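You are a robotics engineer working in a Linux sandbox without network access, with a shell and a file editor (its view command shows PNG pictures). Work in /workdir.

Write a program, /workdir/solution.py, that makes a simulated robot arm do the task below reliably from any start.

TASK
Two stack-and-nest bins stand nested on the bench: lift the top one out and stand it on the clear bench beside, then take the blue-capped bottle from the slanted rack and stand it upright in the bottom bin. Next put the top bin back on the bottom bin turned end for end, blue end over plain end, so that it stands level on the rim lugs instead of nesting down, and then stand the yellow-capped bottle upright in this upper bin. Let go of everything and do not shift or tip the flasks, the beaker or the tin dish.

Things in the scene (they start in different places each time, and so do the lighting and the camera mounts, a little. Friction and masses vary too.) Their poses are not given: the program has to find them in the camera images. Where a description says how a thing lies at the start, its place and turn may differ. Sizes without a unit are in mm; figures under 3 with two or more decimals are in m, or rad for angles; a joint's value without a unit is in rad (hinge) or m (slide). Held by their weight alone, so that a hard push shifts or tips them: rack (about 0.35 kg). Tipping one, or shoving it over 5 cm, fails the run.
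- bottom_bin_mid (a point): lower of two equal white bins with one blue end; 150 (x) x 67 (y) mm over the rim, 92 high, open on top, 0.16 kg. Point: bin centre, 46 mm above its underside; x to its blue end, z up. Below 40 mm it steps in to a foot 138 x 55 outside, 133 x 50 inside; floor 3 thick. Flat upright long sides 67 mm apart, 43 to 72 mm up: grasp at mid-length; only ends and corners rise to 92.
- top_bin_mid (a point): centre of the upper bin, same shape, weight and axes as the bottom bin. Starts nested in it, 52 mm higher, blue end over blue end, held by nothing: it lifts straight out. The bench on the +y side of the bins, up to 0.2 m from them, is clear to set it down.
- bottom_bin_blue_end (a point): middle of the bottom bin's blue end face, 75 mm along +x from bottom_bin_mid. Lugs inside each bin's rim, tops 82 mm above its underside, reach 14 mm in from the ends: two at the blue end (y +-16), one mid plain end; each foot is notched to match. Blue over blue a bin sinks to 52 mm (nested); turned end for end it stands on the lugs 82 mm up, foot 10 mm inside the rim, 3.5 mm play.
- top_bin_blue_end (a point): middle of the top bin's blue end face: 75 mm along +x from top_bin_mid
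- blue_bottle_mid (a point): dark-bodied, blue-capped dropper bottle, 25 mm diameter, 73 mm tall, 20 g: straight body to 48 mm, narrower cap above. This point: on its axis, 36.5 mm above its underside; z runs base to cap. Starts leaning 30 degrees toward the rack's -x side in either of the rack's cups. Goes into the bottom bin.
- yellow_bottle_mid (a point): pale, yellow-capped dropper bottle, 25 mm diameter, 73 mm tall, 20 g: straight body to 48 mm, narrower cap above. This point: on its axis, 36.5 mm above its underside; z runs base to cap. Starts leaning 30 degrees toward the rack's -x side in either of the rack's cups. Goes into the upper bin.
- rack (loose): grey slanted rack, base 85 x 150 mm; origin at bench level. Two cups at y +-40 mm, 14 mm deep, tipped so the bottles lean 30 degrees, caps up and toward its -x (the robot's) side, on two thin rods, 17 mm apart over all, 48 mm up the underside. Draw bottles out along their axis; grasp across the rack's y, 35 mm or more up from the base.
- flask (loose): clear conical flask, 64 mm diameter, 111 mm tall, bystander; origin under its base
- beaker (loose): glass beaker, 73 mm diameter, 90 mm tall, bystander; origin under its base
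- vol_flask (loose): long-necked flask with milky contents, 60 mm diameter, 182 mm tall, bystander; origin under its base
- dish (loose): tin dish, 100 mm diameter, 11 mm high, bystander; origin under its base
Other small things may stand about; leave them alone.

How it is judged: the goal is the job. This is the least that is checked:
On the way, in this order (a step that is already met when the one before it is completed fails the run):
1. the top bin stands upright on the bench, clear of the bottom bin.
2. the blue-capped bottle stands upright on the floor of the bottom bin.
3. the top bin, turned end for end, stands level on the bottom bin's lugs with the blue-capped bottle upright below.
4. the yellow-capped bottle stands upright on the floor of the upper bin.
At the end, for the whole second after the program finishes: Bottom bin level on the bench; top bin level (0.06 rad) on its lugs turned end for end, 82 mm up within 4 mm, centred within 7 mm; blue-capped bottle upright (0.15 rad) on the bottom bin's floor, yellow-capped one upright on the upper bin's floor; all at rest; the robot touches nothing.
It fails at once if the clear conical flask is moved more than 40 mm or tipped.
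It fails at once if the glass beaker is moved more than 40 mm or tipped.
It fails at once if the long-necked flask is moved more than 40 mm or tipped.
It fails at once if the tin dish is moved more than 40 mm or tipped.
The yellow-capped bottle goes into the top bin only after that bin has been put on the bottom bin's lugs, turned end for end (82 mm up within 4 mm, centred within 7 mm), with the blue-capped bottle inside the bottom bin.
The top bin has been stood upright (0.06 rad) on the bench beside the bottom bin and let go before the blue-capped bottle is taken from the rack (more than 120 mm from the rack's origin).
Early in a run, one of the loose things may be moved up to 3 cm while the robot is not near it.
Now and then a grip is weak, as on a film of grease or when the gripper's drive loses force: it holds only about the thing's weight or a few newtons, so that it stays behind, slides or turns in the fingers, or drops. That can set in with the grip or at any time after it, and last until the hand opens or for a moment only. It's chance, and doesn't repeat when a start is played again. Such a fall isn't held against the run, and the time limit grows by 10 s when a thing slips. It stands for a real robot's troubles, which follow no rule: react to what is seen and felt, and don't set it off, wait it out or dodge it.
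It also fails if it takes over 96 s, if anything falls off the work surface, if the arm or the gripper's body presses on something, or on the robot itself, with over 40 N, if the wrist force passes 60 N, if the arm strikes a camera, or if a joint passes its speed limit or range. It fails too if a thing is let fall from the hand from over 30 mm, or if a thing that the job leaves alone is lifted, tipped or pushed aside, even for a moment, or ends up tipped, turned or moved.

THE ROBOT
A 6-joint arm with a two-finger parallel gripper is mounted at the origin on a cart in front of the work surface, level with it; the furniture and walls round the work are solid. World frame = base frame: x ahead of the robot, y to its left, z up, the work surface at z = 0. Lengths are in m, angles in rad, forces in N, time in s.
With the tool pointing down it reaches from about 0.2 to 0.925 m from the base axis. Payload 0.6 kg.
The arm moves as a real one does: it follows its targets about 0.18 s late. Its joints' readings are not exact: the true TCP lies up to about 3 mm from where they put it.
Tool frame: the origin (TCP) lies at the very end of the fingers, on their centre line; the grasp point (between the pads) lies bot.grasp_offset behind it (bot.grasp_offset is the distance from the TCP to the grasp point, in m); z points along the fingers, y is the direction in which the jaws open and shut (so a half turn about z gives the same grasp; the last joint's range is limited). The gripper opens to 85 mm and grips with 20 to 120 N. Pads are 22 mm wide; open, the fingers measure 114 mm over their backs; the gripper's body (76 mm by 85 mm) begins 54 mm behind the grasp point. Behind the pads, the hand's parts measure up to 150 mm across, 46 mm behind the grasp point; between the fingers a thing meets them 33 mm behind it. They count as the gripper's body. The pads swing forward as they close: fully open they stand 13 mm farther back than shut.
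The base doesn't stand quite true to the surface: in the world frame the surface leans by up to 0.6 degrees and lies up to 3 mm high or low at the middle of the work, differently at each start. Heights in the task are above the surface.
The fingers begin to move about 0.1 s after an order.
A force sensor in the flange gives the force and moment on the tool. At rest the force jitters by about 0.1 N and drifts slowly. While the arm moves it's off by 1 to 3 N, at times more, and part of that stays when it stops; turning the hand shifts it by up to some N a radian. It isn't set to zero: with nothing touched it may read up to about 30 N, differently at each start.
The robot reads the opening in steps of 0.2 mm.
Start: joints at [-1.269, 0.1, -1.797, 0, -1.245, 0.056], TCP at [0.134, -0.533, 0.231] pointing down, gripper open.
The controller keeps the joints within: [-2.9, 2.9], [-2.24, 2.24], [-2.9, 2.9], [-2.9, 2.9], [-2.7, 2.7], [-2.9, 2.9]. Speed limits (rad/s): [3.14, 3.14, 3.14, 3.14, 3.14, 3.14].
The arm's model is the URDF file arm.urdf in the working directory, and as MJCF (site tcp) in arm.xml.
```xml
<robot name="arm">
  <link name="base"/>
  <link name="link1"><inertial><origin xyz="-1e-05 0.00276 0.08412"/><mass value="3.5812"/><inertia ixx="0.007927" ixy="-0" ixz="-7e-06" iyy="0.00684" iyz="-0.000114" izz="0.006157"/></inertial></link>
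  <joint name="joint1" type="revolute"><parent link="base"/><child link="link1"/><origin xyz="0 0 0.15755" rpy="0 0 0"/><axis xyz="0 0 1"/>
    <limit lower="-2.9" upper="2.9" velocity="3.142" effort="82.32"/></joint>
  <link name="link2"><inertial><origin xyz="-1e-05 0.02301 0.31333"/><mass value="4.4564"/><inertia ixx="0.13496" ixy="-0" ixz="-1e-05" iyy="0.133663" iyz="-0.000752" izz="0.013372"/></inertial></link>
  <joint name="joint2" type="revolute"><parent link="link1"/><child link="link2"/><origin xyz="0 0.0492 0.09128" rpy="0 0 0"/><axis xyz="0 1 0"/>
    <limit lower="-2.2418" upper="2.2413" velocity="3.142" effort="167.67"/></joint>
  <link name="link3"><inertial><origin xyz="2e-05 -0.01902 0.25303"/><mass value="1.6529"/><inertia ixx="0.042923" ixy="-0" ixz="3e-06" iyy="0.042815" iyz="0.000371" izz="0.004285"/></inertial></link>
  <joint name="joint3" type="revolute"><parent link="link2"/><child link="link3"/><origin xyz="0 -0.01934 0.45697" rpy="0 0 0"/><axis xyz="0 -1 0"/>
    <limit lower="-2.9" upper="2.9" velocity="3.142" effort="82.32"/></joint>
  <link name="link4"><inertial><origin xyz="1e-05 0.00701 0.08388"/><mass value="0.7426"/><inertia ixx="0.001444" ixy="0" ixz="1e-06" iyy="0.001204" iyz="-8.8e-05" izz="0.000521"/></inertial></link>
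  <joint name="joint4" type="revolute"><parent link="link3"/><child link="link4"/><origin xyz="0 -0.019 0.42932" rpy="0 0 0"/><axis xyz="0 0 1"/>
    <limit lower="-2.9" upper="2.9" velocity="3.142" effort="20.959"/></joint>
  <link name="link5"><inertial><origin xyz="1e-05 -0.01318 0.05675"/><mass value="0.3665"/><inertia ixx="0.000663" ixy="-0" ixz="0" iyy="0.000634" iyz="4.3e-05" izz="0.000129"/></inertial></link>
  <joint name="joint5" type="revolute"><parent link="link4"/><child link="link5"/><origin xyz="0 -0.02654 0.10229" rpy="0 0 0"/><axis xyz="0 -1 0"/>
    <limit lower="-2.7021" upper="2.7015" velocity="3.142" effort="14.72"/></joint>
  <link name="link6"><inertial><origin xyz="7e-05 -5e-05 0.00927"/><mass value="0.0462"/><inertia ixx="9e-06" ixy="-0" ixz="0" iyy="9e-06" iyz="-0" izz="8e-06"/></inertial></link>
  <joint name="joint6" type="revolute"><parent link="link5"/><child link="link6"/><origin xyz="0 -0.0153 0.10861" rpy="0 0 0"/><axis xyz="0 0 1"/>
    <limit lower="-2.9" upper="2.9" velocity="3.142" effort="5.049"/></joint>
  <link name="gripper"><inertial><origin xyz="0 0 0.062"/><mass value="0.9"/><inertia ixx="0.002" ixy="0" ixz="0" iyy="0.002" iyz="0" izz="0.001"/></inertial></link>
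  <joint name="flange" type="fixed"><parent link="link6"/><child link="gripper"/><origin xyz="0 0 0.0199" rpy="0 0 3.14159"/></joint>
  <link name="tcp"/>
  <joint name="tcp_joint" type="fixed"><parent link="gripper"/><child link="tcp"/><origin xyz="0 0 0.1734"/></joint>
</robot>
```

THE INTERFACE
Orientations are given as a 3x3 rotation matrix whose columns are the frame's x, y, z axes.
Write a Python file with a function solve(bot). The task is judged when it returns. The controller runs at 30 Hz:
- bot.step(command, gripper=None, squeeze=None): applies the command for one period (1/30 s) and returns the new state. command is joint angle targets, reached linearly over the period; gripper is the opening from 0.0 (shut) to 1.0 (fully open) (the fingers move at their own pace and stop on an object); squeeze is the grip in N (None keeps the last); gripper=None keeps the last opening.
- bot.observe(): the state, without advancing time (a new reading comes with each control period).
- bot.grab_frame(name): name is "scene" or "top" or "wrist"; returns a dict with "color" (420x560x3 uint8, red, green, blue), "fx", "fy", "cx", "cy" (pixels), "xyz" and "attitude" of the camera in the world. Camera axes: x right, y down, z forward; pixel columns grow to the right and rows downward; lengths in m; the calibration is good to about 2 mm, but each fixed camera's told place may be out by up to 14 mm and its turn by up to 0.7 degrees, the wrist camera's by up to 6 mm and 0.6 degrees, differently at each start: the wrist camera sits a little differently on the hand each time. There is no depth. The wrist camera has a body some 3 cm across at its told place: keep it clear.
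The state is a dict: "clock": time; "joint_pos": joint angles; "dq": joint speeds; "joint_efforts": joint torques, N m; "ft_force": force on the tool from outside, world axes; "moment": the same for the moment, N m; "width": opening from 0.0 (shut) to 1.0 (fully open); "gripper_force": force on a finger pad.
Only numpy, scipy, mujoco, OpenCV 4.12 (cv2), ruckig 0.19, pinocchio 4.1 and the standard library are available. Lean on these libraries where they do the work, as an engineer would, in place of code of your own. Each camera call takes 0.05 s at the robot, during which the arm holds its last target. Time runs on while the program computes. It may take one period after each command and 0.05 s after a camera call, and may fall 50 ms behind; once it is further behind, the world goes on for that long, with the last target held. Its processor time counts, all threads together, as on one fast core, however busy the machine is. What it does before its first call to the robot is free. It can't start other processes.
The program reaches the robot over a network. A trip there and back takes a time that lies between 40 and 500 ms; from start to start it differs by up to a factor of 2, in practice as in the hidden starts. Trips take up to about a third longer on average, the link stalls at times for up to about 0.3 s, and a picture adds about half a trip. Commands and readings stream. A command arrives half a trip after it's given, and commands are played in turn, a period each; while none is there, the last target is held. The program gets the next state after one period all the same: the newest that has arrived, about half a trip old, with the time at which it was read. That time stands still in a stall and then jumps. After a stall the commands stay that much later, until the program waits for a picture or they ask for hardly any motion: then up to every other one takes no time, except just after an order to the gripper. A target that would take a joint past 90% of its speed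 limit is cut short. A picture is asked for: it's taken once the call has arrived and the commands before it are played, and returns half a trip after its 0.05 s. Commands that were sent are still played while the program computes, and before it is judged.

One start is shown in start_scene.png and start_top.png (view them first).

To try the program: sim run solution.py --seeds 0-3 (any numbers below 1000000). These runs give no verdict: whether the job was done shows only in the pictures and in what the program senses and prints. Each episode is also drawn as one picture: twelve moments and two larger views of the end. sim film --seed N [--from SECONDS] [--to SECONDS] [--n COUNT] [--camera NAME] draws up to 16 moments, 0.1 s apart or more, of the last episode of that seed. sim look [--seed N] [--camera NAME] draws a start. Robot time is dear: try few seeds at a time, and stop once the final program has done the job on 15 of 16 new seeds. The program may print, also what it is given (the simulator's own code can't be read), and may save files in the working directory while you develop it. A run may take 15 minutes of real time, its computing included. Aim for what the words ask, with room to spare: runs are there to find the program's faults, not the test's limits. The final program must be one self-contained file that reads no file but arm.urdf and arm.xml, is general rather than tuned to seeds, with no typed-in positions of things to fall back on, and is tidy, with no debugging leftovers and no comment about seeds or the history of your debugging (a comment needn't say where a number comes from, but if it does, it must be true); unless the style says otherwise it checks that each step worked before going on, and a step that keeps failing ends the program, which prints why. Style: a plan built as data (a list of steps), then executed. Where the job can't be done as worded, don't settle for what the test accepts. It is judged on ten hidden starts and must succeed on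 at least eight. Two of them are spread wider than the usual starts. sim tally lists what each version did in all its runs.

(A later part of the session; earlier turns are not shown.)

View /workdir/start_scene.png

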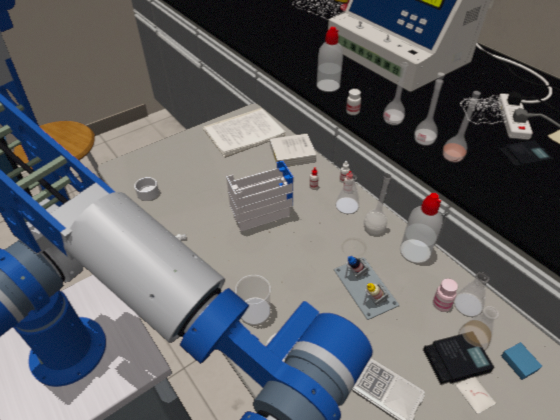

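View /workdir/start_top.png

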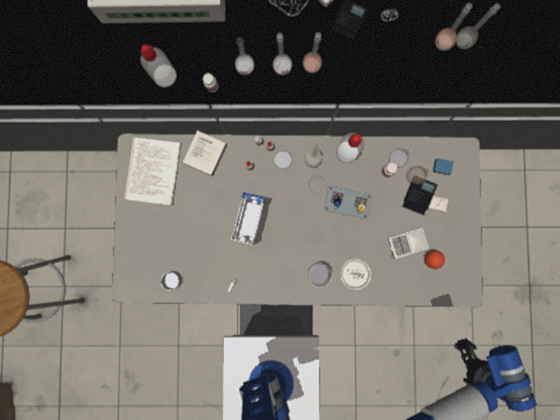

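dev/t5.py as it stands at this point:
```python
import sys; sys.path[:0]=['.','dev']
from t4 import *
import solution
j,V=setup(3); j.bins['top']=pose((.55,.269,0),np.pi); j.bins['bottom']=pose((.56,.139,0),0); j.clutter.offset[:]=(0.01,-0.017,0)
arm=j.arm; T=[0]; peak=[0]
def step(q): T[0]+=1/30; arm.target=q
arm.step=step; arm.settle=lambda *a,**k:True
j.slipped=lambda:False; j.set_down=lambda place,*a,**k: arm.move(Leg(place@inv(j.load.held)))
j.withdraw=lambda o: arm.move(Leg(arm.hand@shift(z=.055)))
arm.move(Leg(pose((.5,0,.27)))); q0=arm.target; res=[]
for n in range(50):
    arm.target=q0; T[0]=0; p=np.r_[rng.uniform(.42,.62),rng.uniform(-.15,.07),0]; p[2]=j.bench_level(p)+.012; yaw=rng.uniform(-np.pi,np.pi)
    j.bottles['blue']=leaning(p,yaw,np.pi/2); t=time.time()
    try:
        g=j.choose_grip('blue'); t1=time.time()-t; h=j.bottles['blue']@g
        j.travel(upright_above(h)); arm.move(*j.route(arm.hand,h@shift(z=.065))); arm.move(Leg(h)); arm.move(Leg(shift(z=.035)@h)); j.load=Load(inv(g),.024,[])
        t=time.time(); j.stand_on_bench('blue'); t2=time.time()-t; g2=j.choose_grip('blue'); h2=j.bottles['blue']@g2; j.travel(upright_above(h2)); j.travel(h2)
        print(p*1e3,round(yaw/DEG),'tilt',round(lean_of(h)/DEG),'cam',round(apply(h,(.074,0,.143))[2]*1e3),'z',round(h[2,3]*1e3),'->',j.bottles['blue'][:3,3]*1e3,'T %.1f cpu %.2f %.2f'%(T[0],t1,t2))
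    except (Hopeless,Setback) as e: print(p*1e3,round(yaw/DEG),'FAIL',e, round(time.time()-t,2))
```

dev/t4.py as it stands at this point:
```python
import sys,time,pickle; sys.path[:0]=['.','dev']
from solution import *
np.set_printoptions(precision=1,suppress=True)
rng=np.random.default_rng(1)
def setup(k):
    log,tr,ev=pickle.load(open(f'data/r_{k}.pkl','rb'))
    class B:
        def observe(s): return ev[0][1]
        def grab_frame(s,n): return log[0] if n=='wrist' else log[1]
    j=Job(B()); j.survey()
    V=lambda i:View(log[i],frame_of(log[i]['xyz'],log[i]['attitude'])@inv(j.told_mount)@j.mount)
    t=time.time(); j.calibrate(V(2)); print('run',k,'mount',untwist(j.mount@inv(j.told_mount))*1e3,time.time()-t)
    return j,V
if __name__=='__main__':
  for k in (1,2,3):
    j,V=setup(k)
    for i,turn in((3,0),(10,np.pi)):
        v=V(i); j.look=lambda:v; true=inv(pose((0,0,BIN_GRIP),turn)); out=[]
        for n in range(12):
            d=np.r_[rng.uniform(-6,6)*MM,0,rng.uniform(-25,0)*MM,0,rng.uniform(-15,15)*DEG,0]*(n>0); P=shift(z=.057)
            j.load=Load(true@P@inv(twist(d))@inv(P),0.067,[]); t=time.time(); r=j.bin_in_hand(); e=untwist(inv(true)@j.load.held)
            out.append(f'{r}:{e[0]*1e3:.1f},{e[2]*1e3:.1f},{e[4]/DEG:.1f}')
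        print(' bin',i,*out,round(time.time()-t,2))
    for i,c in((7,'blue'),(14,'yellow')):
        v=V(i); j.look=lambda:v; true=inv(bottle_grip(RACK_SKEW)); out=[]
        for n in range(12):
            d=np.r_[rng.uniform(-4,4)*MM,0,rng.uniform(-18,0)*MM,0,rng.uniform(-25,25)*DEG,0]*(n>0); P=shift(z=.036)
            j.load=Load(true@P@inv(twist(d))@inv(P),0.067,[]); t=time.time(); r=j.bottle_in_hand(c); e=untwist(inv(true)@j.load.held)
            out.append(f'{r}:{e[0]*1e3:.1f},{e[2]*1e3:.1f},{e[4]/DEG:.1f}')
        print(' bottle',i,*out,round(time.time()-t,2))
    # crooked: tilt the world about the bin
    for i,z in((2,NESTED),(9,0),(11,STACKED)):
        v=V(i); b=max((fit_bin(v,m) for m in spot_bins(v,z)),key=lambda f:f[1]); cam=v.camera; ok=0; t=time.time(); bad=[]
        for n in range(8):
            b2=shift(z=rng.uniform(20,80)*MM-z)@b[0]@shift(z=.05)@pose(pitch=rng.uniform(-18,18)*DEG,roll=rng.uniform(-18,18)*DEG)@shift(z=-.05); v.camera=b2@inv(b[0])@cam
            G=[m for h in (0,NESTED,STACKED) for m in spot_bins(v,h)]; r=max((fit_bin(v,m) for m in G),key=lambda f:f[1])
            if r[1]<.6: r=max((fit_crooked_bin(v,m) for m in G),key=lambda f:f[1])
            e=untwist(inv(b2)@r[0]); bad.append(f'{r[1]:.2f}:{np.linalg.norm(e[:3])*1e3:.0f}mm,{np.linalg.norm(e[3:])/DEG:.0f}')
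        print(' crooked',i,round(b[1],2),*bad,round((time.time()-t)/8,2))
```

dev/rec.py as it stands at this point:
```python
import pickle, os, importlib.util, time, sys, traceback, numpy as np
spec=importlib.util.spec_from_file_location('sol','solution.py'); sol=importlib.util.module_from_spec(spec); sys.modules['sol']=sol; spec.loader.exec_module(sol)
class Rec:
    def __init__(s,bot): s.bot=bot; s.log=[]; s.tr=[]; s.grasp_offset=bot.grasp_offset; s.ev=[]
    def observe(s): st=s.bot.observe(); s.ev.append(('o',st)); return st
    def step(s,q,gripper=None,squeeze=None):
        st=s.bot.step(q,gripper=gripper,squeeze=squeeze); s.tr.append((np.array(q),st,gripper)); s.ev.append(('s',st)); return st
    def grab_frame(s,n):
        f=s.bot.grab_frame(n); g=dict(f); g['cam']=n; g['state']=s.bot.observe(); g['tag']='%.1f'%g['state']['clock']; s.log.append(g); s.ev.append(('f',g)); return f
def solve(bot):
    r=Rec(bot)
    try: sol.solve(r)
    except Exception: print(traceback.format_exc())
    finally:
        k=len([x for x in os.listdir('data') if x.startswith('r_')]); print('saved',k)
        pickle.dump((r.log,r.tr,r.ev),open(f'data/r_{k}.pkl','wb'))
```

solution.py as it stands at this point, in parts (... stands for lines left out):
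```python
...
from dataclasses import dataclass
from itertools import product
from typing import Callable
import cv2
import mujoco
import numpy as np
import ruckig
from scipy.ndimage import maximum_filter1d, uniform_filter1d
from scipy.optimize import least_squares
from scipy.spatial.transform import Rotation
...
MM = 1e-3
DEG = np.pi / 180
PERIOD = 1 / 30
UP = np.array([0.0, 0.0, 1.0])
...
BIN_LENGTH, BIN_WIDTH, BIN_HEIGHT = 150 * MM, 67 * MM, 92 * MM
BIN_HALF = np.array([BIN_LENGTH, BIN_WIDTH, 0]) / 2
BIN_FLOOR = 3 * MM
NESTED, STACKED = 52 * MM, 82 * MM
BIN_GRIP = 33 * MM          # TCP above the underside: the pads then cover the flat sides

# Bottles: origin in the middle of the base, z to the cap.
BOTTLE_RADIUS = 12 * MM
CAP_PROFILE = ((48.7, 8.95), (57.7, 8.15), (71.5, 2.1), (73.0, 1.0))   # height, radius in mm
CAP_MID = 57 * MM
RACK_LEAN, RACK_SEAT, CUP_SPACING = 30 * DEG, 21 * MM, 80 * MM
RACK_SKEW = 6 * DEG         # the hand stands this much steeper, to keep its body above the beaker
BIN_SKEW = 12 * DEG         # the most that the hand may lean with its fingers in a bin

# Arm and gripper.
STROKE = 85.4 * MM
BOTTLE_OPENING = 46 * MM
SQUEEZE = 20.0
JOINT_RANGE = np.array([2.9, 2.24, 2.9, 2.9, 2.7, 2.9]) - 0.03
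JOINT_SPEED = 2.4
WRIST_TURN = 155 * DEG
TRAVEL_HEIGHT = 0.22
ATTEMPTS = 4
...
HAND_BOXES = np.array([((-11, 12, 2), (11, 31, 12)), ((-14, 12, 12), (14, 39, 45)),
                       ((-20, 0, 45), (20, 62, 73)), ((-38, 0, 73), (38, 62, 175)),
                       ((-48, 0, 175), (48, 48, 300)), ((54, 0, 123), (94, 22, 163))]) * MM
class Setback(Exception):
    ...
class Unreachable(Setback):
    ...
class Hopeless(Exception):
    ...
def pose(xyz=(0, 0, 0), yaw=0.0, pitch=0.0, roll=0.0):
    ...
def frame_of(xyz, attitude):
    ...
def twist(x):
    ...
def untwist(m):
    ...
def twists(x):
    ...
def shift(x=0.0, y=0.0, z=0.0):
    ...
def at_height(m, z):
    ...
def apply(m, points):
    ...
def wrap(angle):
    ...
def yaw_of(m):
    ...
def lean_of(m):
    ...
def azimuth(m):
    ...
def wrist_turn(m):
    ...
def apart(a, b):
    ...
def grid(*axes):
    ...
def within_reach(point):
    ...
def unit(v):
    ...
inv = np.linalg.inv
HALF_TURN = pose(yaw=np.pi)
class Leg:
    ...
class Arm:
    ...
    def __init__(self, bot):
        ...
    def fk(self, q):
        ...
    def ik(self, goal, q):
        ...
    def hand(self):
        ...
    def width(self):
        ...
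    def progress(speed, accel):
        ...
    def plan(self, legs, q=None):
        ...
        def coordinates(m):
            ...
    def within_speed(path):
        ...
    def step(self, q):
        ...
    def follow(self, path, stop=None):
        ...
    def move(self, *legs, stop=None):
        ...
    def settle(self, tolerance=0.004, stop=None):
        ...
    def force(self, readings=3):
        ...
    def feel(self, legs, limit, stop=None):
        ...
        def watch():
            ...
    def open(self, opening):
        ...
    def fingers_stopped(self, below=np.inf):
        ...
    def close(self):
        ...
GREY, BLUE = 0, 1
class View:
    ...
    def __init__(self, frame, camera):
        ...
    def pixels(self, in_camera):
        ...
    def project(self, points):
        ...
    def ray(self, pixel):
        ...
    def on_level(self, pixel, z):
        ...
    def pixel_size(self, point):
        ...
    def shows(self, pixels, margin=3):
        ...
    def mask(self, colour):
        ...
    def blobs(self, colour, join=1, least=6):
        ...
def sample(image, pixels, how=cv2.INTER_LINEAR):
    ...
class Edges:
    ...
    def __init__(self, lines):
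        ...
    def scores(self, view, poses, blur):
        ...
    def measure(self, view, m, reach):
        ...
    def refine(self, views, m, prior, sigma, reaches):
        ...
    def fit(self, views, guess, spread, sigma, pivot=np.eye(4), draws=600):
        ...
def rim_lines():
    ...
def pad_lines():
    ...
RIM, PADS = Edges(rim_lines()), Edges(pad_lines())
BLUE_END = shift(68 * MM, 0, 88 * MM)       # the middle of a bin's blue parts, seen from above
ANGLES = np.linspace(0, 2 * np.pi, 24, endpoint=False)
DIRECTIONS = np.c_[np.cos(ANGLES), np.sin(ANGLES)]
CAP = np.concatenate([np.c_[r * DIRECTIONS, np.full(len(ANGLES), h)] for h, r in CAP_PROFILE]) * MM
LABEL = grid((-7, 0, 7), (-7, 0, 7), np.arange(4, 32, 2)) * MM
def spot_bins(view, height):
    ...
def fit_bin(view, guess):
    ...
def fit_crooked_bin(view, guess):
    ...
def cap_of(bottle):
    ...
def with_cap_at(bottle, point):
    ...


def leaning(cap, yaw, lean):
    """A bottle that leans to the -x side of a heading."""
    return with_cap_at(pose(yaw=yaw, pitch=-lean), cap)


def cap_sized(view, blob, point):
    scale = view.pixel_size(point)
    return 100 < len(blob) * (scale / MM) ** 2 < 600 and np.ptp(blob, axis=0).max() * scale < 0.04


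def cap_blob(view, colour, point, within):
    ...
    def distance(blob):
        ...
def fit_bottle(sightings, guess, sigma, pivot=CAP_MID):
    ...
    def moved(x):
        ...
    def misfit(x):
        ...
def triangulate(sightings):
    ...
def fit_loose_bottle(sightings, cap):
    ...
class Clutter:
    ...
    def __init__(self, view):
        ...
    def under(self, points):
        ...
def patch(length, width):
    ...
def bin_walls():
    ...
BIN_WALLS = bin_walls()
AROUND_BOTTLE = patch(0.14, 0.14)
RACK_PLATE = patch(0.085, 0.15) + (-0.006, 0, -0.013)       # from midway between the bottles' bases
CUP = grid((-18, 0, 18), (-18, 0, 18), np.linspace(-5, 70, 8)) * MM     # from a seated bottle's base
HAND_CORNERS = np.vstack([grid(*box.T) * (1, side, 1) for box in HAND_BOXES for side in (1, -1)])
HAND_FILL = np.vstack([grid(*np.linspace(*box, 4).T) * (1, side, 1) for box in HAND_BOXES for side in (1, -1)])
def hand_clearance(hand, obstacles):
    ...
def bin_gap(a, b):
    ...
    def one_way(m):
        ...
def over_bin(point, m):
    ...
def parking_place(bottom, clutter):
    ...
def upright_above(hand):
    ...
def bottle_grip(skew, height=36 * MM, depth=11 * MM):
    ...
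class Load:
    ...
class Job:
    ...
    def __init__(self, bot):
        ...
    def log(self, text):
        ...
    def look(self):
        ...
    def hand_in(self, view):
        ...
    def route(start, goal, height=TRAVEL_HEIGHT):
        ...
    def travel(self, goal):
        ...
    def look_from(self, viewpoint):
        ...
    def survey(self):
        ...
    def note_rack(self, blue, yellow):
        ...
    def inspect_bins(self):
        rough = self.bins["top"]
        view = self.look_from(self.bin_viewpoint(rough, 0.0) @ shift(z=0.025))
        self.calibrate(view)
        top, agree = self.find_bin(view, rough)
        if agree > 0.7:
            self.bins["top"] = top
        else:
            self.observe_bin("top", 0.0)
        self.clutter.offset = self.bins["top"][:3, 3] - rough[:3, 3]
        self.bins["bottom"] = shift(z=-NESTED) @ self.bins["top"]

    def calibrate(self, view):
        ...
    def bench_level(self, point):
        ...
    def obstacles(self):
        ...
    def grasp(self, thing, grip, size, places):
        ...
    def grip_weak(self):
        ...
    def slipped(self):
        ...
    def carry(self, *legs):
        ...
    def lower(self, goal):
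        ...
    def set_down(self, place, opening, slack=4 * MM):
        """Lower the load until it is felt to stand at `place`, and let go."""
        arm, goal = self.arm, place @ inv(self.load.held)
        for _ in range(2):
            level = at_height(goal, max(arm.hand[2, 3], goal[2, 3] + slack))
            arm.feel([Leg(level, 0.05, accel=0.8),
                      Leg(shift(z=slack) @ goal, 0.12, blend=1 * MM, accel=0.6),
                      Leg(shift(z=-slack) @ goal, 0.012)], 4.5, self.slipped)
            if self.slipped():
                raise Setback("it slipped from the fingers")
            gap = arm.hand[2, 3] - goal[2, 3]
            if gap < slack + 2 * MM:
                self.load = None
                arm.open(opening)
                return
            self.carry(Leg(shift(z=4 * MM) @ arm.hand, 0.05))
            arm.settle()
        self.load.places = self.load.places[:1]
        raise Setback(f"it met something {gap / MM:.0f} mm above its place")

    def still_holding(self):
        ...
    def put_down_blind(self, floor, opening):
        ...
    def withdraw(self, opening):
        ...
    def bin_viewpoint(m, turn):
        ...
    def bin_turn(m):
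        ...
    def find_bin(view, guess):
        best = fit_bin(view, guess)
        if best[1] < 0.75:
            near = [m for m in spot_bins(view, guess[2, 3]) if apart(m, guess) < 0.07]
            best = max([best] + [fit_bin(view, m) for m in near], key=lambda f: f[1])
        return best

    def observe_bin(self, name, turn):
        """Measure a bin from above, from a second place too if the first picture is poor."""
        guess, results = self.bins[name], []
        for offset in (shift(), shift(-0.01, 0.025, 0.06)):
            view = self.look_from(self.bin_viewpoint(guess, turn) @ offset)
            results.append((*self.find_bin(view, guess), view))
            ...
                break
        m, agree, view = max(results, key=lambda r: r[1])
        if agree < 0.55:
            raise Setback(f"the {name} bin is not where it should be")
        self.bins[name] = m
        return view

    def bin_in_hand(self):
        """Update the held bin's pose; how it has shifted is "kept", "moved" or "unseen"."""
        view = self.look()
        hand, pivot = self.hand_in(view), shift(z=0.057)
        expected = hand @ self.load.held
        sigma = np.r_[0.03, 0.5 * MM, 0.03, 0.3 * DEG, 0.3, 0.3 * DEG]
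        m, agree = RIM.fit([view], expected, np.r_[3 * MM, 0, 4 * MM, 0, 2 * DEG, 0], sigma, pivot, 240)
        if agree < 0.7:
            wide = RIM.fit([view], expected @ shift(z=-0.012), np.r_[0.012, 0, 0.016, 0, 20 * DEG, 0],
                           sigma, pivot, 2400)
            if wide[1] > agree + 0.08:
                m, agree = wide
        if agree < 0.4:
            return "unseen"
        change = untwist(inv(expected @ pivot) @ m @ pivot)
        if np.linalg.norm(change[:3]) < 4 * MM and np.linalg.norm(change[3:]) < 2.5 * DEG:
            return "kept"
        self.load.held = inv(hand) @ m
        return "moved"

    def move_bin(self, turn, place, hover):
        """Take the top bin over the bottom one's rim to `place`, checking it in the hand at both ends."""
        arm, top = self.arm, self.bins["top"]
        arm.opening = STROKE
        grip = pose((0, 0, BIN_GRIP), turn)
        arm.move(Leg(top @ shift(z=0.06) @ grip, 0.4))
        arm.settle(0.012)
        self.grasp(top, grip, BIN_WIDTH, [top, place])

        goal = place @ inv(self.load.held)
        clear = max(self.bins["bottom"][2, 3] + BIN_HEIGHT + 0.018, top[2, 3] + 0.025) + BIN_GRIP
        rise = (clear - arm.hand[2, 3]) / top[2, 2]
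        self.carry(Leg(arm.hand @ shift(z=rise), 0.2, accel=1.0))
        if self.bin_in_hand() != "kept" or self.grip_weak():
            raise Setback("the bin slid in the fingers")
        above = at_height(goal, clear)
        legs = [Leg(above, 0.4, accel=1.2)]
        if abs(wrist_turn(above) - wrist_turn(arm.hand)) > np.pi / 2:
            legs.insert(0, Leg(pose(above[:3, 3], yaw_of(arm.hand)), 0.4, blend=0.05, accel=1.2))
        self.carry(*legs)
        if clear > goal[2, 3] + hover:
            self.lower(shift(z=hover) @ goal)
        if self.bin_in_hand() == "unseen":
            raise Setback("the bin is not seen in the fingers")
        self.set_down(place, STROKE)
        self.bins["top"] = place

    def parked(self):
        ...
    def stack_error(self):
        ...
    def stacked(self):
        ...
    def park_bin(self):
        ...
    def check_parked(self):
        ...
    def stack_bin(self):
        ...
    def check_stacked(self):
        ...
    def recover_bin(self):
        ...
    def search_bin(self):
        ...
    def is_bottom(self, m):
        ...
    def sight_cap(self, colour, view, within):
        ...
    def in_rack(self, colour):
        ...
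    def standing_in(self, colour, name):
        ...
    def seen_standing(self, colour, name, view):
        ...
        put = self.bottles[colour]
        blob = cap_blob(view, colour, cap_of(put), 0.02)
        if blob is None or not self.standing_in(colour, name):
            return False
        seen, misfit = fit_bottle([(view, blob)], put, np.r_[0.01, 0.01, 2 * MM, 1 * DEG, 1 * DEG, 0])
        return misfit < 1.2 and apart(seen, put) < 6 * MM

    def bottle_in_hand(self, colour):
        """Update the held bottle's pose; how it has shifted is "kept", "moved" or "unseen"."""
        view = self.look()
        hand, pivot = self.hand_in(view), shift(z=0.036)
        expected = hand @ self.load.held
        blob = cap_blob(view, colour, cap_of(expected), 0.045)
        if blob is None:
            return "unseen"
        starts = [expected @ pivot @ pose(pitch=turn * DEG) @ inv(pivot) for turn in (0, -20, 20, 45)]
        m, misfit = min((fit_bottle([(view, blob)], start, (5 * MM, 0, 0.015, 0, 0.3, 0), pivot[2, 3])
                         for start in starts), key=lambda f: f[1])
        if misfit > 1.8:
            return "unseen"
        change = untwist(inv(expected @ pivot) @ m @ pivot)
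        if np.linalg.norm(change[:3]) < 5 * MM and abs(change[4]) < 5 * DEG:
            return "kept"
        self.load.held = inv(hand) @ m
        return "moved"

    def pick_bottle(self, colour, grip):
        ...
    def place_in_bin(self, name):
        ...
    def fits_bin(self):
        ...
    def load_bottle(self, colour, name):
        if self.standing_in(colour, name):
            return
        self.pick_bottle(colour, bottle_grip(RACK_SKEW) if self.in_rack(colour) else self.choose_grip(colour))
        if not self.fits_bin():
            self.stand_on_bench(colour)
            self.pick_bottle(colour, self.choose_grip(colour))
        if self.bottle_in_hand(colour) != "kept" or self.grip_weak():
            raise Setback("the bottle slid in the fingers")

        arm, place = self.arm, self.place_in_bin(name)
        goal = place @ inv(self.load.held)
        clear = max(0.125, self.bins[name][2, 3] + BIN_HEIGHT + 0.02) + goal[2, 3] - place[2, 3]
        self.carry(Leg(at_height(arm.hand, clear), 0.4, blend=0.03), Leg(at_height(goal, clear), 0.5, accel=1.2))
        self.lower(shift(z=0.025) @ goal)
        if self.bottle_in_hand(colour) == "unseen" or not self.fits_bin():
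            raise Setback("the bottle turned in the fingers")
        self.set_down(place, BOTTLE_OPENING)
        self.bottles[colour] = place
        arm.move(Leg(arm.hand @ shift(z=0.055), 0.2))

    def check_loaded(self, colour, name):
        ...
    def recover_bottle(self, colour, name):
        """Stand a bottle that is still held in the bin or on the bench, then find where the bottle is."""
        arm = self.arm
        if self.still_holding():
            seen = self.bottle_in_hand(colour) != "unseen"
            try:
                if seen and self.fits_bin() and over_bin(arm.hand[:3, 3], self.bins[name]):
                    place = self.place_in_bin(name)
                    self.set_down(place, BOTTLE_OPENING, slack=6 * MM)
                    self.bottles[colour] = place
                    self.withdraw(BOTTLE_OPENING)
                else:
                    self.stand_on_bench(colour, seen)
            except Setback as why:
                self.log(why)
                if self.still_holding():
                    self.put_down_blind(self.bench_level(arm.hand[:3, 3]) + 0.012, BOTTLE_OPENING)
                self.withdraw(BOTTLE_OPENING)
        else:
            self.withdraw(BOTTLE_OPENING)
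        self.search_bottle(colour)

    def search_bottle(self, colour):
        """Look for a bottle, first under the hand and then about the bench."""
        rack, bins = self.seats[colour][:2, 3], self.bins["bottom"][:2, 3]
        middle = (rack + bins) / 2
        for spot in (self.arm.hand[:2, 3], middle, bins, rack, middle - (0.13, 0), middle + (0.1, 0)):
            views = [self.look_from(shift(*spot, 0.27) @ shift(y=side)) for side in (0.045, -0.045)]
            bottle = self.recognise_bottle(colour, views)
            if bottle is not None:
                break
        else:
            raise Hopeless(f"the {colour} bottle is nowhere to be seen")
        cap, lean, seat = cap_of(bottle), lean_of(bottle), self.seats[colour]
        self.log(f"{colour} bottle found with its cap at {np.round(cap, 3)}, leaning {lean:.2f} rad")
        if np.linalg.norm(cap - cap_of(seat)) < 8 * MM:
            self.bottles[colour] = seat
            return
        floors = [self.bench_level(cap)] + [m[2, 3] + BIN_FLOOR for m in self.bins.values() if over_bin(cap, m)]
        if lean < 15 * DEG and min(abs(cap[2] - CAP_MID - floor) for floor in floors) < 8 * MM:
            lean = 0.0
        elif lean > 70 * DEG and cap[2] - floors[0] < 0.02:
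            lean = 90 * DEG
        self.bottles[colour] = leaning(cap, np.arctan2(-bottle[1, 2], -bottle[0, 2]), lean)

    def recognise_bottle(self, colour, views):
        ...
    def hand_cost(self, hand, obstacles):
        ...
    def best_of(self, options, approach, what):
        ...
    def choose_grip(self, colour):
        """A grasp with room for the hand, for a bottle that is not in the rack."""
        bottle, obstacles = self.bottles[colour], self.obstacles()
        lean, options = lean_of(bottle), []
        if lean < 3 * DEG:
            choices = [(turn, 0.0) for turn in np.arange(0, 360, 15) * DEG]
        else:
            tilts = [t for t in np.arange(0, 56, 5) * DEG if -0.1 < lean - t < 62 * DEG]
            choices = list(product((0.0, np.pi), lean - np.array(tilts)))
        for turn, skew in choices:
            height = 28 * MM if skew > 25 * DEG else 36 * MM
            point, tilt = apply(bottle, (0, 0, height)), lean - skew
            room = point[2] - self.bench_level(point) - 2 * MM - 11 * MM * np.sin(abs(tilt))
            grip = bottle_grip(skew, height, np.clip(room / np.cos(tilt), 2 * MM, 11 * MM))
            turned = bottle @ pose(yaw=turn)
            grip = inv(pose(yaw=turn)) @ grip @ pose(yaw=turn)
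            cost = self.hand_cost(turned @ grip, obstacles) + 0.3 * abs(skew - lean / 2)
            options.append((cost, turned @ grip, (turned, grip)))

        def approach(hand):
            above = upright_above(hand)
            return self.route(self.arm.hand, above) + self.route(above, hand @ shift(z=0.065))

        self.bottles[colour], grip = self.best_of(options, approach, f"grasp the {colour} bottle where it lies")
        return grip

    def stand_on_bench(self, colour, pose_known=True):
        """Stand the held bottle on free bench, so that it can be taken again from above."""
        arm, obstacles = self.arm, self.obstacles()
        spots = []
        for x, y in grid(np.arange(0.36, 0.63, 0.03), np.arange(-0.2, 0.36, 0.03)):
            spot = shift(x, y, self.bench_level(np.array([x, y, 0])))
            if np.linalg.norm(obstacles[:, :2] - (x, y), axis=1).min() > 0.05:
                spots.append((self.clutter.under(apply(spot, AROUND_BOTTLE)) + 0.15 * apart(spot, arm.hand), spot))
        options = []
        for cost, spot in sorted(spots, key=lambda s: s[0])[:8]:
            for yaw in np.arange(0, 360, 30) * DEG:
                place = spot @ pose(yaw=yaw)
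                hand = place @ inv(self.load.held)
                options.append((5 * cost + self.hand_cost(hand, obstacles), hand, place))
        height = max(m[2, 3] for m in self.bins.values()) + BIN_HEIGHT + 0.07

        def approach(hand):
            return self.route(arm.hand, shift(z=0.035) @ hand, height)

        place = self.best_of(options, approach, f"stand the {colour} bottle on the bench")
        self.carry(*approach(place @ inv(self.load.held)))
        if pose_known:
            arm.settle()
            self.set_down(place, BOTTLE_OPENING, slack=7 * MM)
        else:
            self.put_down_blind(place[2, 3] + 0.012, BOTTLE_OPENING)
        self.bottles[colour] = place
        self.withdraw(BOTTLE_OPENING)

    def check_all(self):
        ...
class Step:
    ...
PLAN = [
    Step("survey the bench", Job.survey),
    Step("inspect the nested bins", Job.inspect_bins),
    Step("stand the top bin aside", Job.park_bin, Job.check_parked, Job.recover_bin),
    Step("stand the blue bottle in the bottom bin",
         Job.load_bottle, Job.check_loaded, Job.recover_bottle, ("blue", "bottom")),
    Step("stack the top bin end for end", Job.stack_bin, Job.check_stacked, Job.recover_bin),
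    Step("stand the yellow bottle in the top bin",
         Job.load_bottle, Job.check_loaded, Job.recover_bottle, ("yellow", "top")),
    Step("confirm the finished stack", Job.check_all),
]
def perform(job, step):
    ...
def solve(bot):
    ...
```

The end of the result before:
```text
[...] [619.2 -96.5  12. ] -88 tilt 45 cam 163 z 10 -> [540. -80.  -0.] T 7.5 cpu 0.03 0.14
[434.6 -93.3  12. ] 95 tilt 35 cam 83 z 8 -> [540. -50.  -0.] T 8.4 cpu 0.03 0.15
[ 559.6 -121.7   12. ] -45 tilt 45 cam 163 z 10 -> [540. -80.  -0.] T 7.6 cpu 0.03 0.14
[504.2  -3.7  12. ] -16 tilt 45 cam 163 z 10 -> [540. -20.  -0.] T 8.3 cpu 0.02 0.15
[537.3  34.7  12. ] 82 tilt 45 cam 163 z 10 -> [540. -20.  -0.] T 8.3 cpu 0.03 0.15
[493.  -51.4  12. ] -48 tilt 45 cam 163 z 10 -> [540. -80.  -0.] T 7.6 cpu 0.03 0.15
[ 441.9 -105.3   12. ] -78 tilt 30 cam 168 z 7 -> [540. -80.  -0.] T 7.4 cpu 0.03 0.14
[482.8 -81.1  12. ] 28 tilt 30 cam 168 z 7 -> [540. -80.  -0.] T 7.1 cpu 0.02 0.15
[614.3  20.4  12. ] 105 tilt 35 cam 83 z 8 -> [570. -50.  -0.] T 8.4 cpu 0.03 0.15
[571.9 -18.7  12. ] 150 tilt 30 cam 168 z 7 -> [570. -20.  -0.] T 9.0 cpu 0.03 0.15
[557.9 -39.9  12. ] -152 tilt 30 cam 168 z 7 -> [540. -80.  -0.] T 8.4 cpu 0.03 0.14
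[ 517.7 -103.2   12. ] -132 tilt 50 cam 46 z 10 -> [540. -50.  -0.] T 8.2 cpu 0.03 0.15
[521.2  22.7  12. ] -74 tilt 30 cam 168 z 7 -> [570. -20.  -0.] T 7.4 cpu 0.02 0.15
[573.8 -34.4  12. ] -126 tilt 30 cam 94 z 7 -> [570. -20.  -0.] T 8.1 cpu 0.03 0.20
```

```bash
cd /workdir; python3 - <<'E'
s=open('solution.py').read()
s=s.replace('''            tilts = [t for t in np.arange(0, 56, 5) * DEG if -0.1 < lean - t < 62 * DEG]
            choices = list(product((0.0, np.pi), lean - np.array(tilts)))
''','''            skews = lean - np.arange(-30, 56, 5) * DEG
            choices = product((0.0, np.pi), skews[skews > -0.1])
''')
s=s.replace('''            cost = self.hand_cost(turned @ grip, obstacles) + 0.3 * abs(skew - lean / 2)
''','''            extra_moves = int(abs(skew) > BIN_SKEW) + int(skew > BENCH_SKEW)
            cost = self.hand_cost(turned @ grip, obstacles) + 0.3 * abs(skew - lean / 2) + 2 * extra_moves
''')
s=s.replace('''with its fingers in a bin
''','''with its fingers in a bin
BENCH_SKEW = 62 * DEG       # and the most that it may lean to stand a bottle on the bench
''')
s=s.replace('''        if not self.fits_bin():
            self.stand_on_bench(colour)
            self.pick_bottle(colour, self.choose_grip(colour))
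''','''        for _ in range(2):
            if not self.fits_bin():
                self.rest_on_bench(colour)
                self.pick_bottle(colour, self.choose_grip(colour))
''')
s=s.replace('''        if self.bottle_in_hand(colour) != "kept" or self.grip_weak():''','''        if self.bottle_in_hand(colour) != "kept" or self.grip_weak() or not self.fits_bin():''')
s=s.replace("stand_on_bench","rest_on_bench")
s=s.replace('''        """Stand the held bottle on free bench, so that it can be taken again from above."""
        arm, obstacles = self.arm, self.obstacles()
''','''        """Put the held bottle on free bench for a better grasp: upright if the hand can lean so far."""
        arm, obstacles = self.arm, self.obstacles()
        attitude = np.eye(4)
        if lean_of(self.load.held) > BENCH_SKEW:
            attitude = pose((0, 0, BOTTLE_RADIUS), pitch=np.copysign(np.pi / 2, self.load.held[0, 2]))
''')
s=s.replace("                place = spot @ pose(yaw=yaw)\n","                place = spot @ pose(yaw=yaw) @ attitude\n")
s=s.replace('''f"stand the {colour} bottle on the bench")''','''f"put the {colour} bottle on the bench")''')
s=s.replace('''        self.bottles[colour] = place
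        self.withdraw(BOTTLE_OPENING)

    def check_all''','''        self.bottles[colour] = leaning(cap_of(place), heading(place), lean_of(place))
        self.withdraw(BOTTLE_OPENING)

    def check_all''')
s=s.replace("leaning(cap, np.arctan2(-bottle[1, 2], -bottle[0, 2]), lean)","leaning(cap, heading(bottle), lean)")
s=s.replace('''def cap_sized(''','''def heading(bottle):
    return np.arctan2(-bottle[1, 2], -bottle[0, 2])


def cap_sized(''')
s=s.replace("self.put_down_blind(place[2, 3] + 0.012, BOTTLE_OPENING)","self.put_down_blind(self.bench_level(place[:3, 3]) + 0.012, BOTTLE_OPENING)")
open('solution.py','w').write(s)
s=open('dev/t4.py').read(); s=s.replace("if r[1]<.6: r=","r="); open('dev/t4.py','w').write(s)
s=open('dev/t5.py').read(); s=s.replace("stand_on_bench","rest_on_bench").replace("'T %.1f","round(lean_of(j.bottles['blue'])/DEG),'T %.1f"); open('dev/t5.py','w').write(s)
E
OMP_NUM_THREADS=1 python3 dev/t4.py | grep crooked;  OMP_NUM_THREADS=1 python3 dev/t5.py | grep -v "\] 0 T"
cat > dev/rec.py <<'E'
import pickle, os, importlib.util, time, sys, traceback, numpy as np
spec=importlib.util.spec_from_file_location('sol','solution.py'); sol=importlib.util.module_from_spec(spec); sys.modules['sol']=sol; spec.loader.exec_module(sol)
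INJECT=[]   # (step name part, seconds after first grip in that step, extra opening mm, periods)
STOP_AFTER=None
np.set_printoptions(precision=3,suppress=True)
J=[]; CUR=['']
_init=sol.Job.__init__
def init(s,bot): J.append(s); _init(s,bot)
sol.Job.__init__=init
_perf=sol.perform
def perf(job,step):
    CUR[0]=step.name; _perf(job,step)
    if STOP_AFTER and STOP_AFTER in step.name: raise sol.Hopeless('(test ends here, step done)')
sol.perform=perf
def spy(name,show):
    f=getattr(sol.Job,name)
    def g(s,*a,**k):
        before=s.load.held if s.load else None
        r=f(s,*a,**k); s.log('    '+name+' '+show(s,a,r,before)); return r
    setattr(sol.Job,name,g)
LAST={}
_fit=sol.Edges.fit
def fit(s,*a,**k): r=_fit(s,*a,**k); LAST['agree']=r[1]; return r
sol.Edges.fit=fit
ih=lambda s,a,r,b:f"{r} {np.round(sol.untwist(sol.inv(b)@s.load.held)*1e3)} f={s.arm.state['gripper_force']:.0f}"
spy('bin_in_hand',lambda *a:ih(*a)+f" agree {LAST['agree']:.2f}"); spy('bottle_in_hand',ih)
spy('observe_bin',lambda s,a,r,b:f"{a[0]} {np.round(s.bins[a[0]][:3,3]*1e3,1)} {np.degrees(sol.yaw_of(s.bins[a[0]])):.1f} agree {LAST['agree']:.2f}")
class Rec:
    def __init__(s,bot): s.bot=bot; s.log=[]; s.tr=[]; s.grasp_offset=bot.grasp_offset; s.ev=[]; s.t0={}; s.left=[list(x) for x in INJECT]
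    def observe(s): st=s.bot.observe(); s.ev.append(('o',st)); return st
    def step(s,q,gripper=None,squeeze=None):
        if J and J[0].load is not None: s.t0.setdefault(CUR[0],(J[0].arm.state['clock'],J[0].load.width))
        for x in s.left:
            if x[0] in CUR[0] and CUR[0] in s.t0 and x[3]>0 and J[0].arm.state['clock']-s.t0[CUR[0]][0]>=x[1]:
                if len(x)==4: x.append(1); J[0].log(f'    INJECT {x} at {J[0].arm.fk(J[0].arm.state["joint_pos"])[:3,3]}')
                x[3]-=1; gripper=max(gripper,min(1,(s.t0[CUR[0]][1]+x[2]*1e-3)/.0854))
        st=s.bot.step(q,gripper=gripper,squeeze=squeeze); s.tr.append((np.array(q),st,gripper)); s.ev.append(('s',st)); return st
    def grab_frame(s,n):
        f=s.bot.grab_frame(n); g=dict(f); g['cam']=n; g['state']=s.bot.observe(); g['tag']='%.1f'%g['state']['clock']; s.log.append(g); s.ev.append(('f',g)); return f
def solve(bot):
    r=Rec(bot)
    try: sol.solve(r)
    except Exception: print(traceback.format_exc())
    finally:
        k=0
        while True:
            try: fh=open(f'data/r_{k}.pkl','xb'); break
            except FileExistsError: k+=1
        print('saved',k); pickle.dump((r.log,r.tr,r.ev),fh)
E
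cat > dev/inj.sh <<'E'
#!/bin/bash
# usage: inj.sh name seed "INJECT list" stop_after
sed "s/^INJECT=.*/INJECT=$3/; s/^STOP_AFTER=.*/STOP_AFTER=$4/" dev/rec.py > dev/inj_$1.py
sim run dev/inj_$1.py --seeds $2
E
chmod +x dev/inj.sh; dev/inj.sh a 50 "[('aside',0.0,8,25),('blue',2.3,8,10),('stack',1.6,8,10)]" None
```

```text
 crooked 2 0.86 0.86:0mm,0 0.86:0mm,0 0.85:1mm,1 0.86:0mm,0 0.86:0mm,0 0.86:0mm,0 0.87:1mm,1 0.86:0mm,0 0.45
 crooked 9 0.51 0.66:176mm,167 0.87:10mm,1 0.87:10mm,1 0.87:10mm,1 0.87:10mm,1 0.87:10mm,1 0.87:10mm,1 0.87:10mm,1 1.12
 crooked 11 0.86 0.86:0mm,0 0.86:1mm,0 0.84:0mm,0 0.86:0mm,0 0.86:0mm,0 0.86:0mm,0 0.86:0mm,0 0.84:1mm,0 0.46
 crooked 2 0.86 0.86:0mm,0 0.85:0mm,0 0.85:0mm,0 0.85:0mm,0 0.85:0mm,0 0.86:0mm,0 0.85:0mm,0 0.85:0mm,0 0.43
 crooked 9 0.86 0.88:1mm,1 0.86:0mm,0 0.88:1mm,1 0.84:1mm,1 0.85:0mm,0 0.85:0mm,0 0.85:0mm,0 0.85:0mm,0 1.09
 crooked 11 0.89 0.89:0mm,0 0.89:0mm,0 0.89:0mm,0 0.89:0mm,0 0.89:0mm,0 0.89:0mm,0 0.89:0mm,0 0.89:0mm,0 0.46
 crooked 2 0.89 0.90:2mm,1 0.90:1mm,1 0.89:0mm,0 0.89:0mm,0 0.90:0mm,0 0.89:0mm,0 0.90:2mm,1 0.89:0mm,0 0.4
 crooked 9 0.89 0.89:0mm,0 0.89:0mm,0 0.89:0mm,0 0.89:0mm,0 0.89:0mm,0 0.89:0mm,0 0.90:0mm,0 0.89:0mm,0 1.09
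 crooked 11 0.86 0.86:0mm,0 0.86:0mm,0 0.87:0mm,0 0.86:0mm,0 0.86:0mm,0 0.86:0mm,0 0.86:1mm,1 0.86:0mm,0 0.47
run 3 mount [ 0.4  2.3 -0.5  1.4 -2.3 -0.9] 0.02580118179321289
[522.4  59.1  12. ] -128 tilt 10 cam 158 z 4 -> [540. -20.  12.] 90 T 6.5 cpu 0.06 0.15
[ 510.7 -120.5   12. ] -35 FAIL there is no room to grasp the blue bottle where it lies 0.04
[ 475.4 -114.7   12. ] 169 tilt 15 cam 124 z 5 -> [540. -80.  12.] 90 T 6.3 cpu 0.06 0.15
[ 523.2 -124.5   12. ] 44 tilt 5 cam 139 z 3 -> [540. -80.  12.] 90 T 6.2 cpu 0.06 0.15
[ 577.4 -107.8   12. ] 109 tilt 10 cam 132 z 4 -> [570. -80.  12.] 90 T 6.3 cpu 0.05 0.15
[592.3  42.8  12. ] -10 tilt 5 cam 139 z 3 -> [570. -20.  12.] 90 T 6.2 cpu 0.06 0.14
[ 474.8 -148.4   12. ] 52 tilt 20 cam 115 z 6 -> [540. -80.  12.] 90 T 6.6 cpu 0.05 0.15
[ 586.3 -136.2   12. ] 117 tilt 15 cam 162 z 5 -> [570. -80.  12.] 90 T 6.6 cpu 0.05 0.15
seed 50: ran (35.16 s, 0.75 s of it while the program computed)
  peaks (forces smoothed over 0.04 s; joint_speed as a share of its limit): {'wrist_N': 57.33, 'joint_speed': 0.75}
  printed:
      0.0 s  done: survey the bench
      2.3 s  done: inspect the nested bins
      5.1 s      INJECT ['aside', 0.0, 8, 25, 1] at [0.529 0.194 0.084]
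      5.3 s  setback in 'stand the top bin aside': it slipped from the fingers
      5.5 s      bin_in_hand moved [ -2.  -0. -15.   1.  15.  -1.] f=0 agree 0.81
      6.4 s  it slipped from the fingers
     10.2 s  top bin found 5 mm from the bottom one, 52 mm up, leaning 0.01 rad
     13.5 s      bin_in_hand kept [ 0. -0. -0.  0. -0. -0.] f=23 agree 0.88
     17.3 s      bin_in_hand kept [ 0. -0. -0.  0. -0. -0.] f=23 agree 0.85
     19.9 s      observe_bin top [478.9 355.2  -1. ] -180.0 agree 0.79
     21.9 s      observe_bin bottom [532.3 195.5  -1.7] 25.9 agree 0.89
     21.9 s  done: stand the top bin aside
     27.0 s      bottle_in_hand kept [ 0. -0.  0. -0. -0. -0.] f=20
     28.7 s      INJECT ['blue', 2.3, 8, 10, 1] at [0.538 0.081 0.151]
     28.9 s  setback in 'stand the blue bottle in the bottom bin': it slipped from the fingers
     29.1 s      bottle_in_hand unseen [ 0. -0.  0. -0. -0. -0.] f=0
     29.5 s  it slipped from the fingers
     33.5 s  blue bottle found with its cap at [0.535 0.173 0.055], leaning 0.55 rad
     33.5 s  giving up at 'stand the blue bottle in the bottom bin': there is no room to grasp the blue bottle where it lies
    saved 4
seed 50 drawn, picture: /workdir/pics/film_8_50.png
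1 run
```

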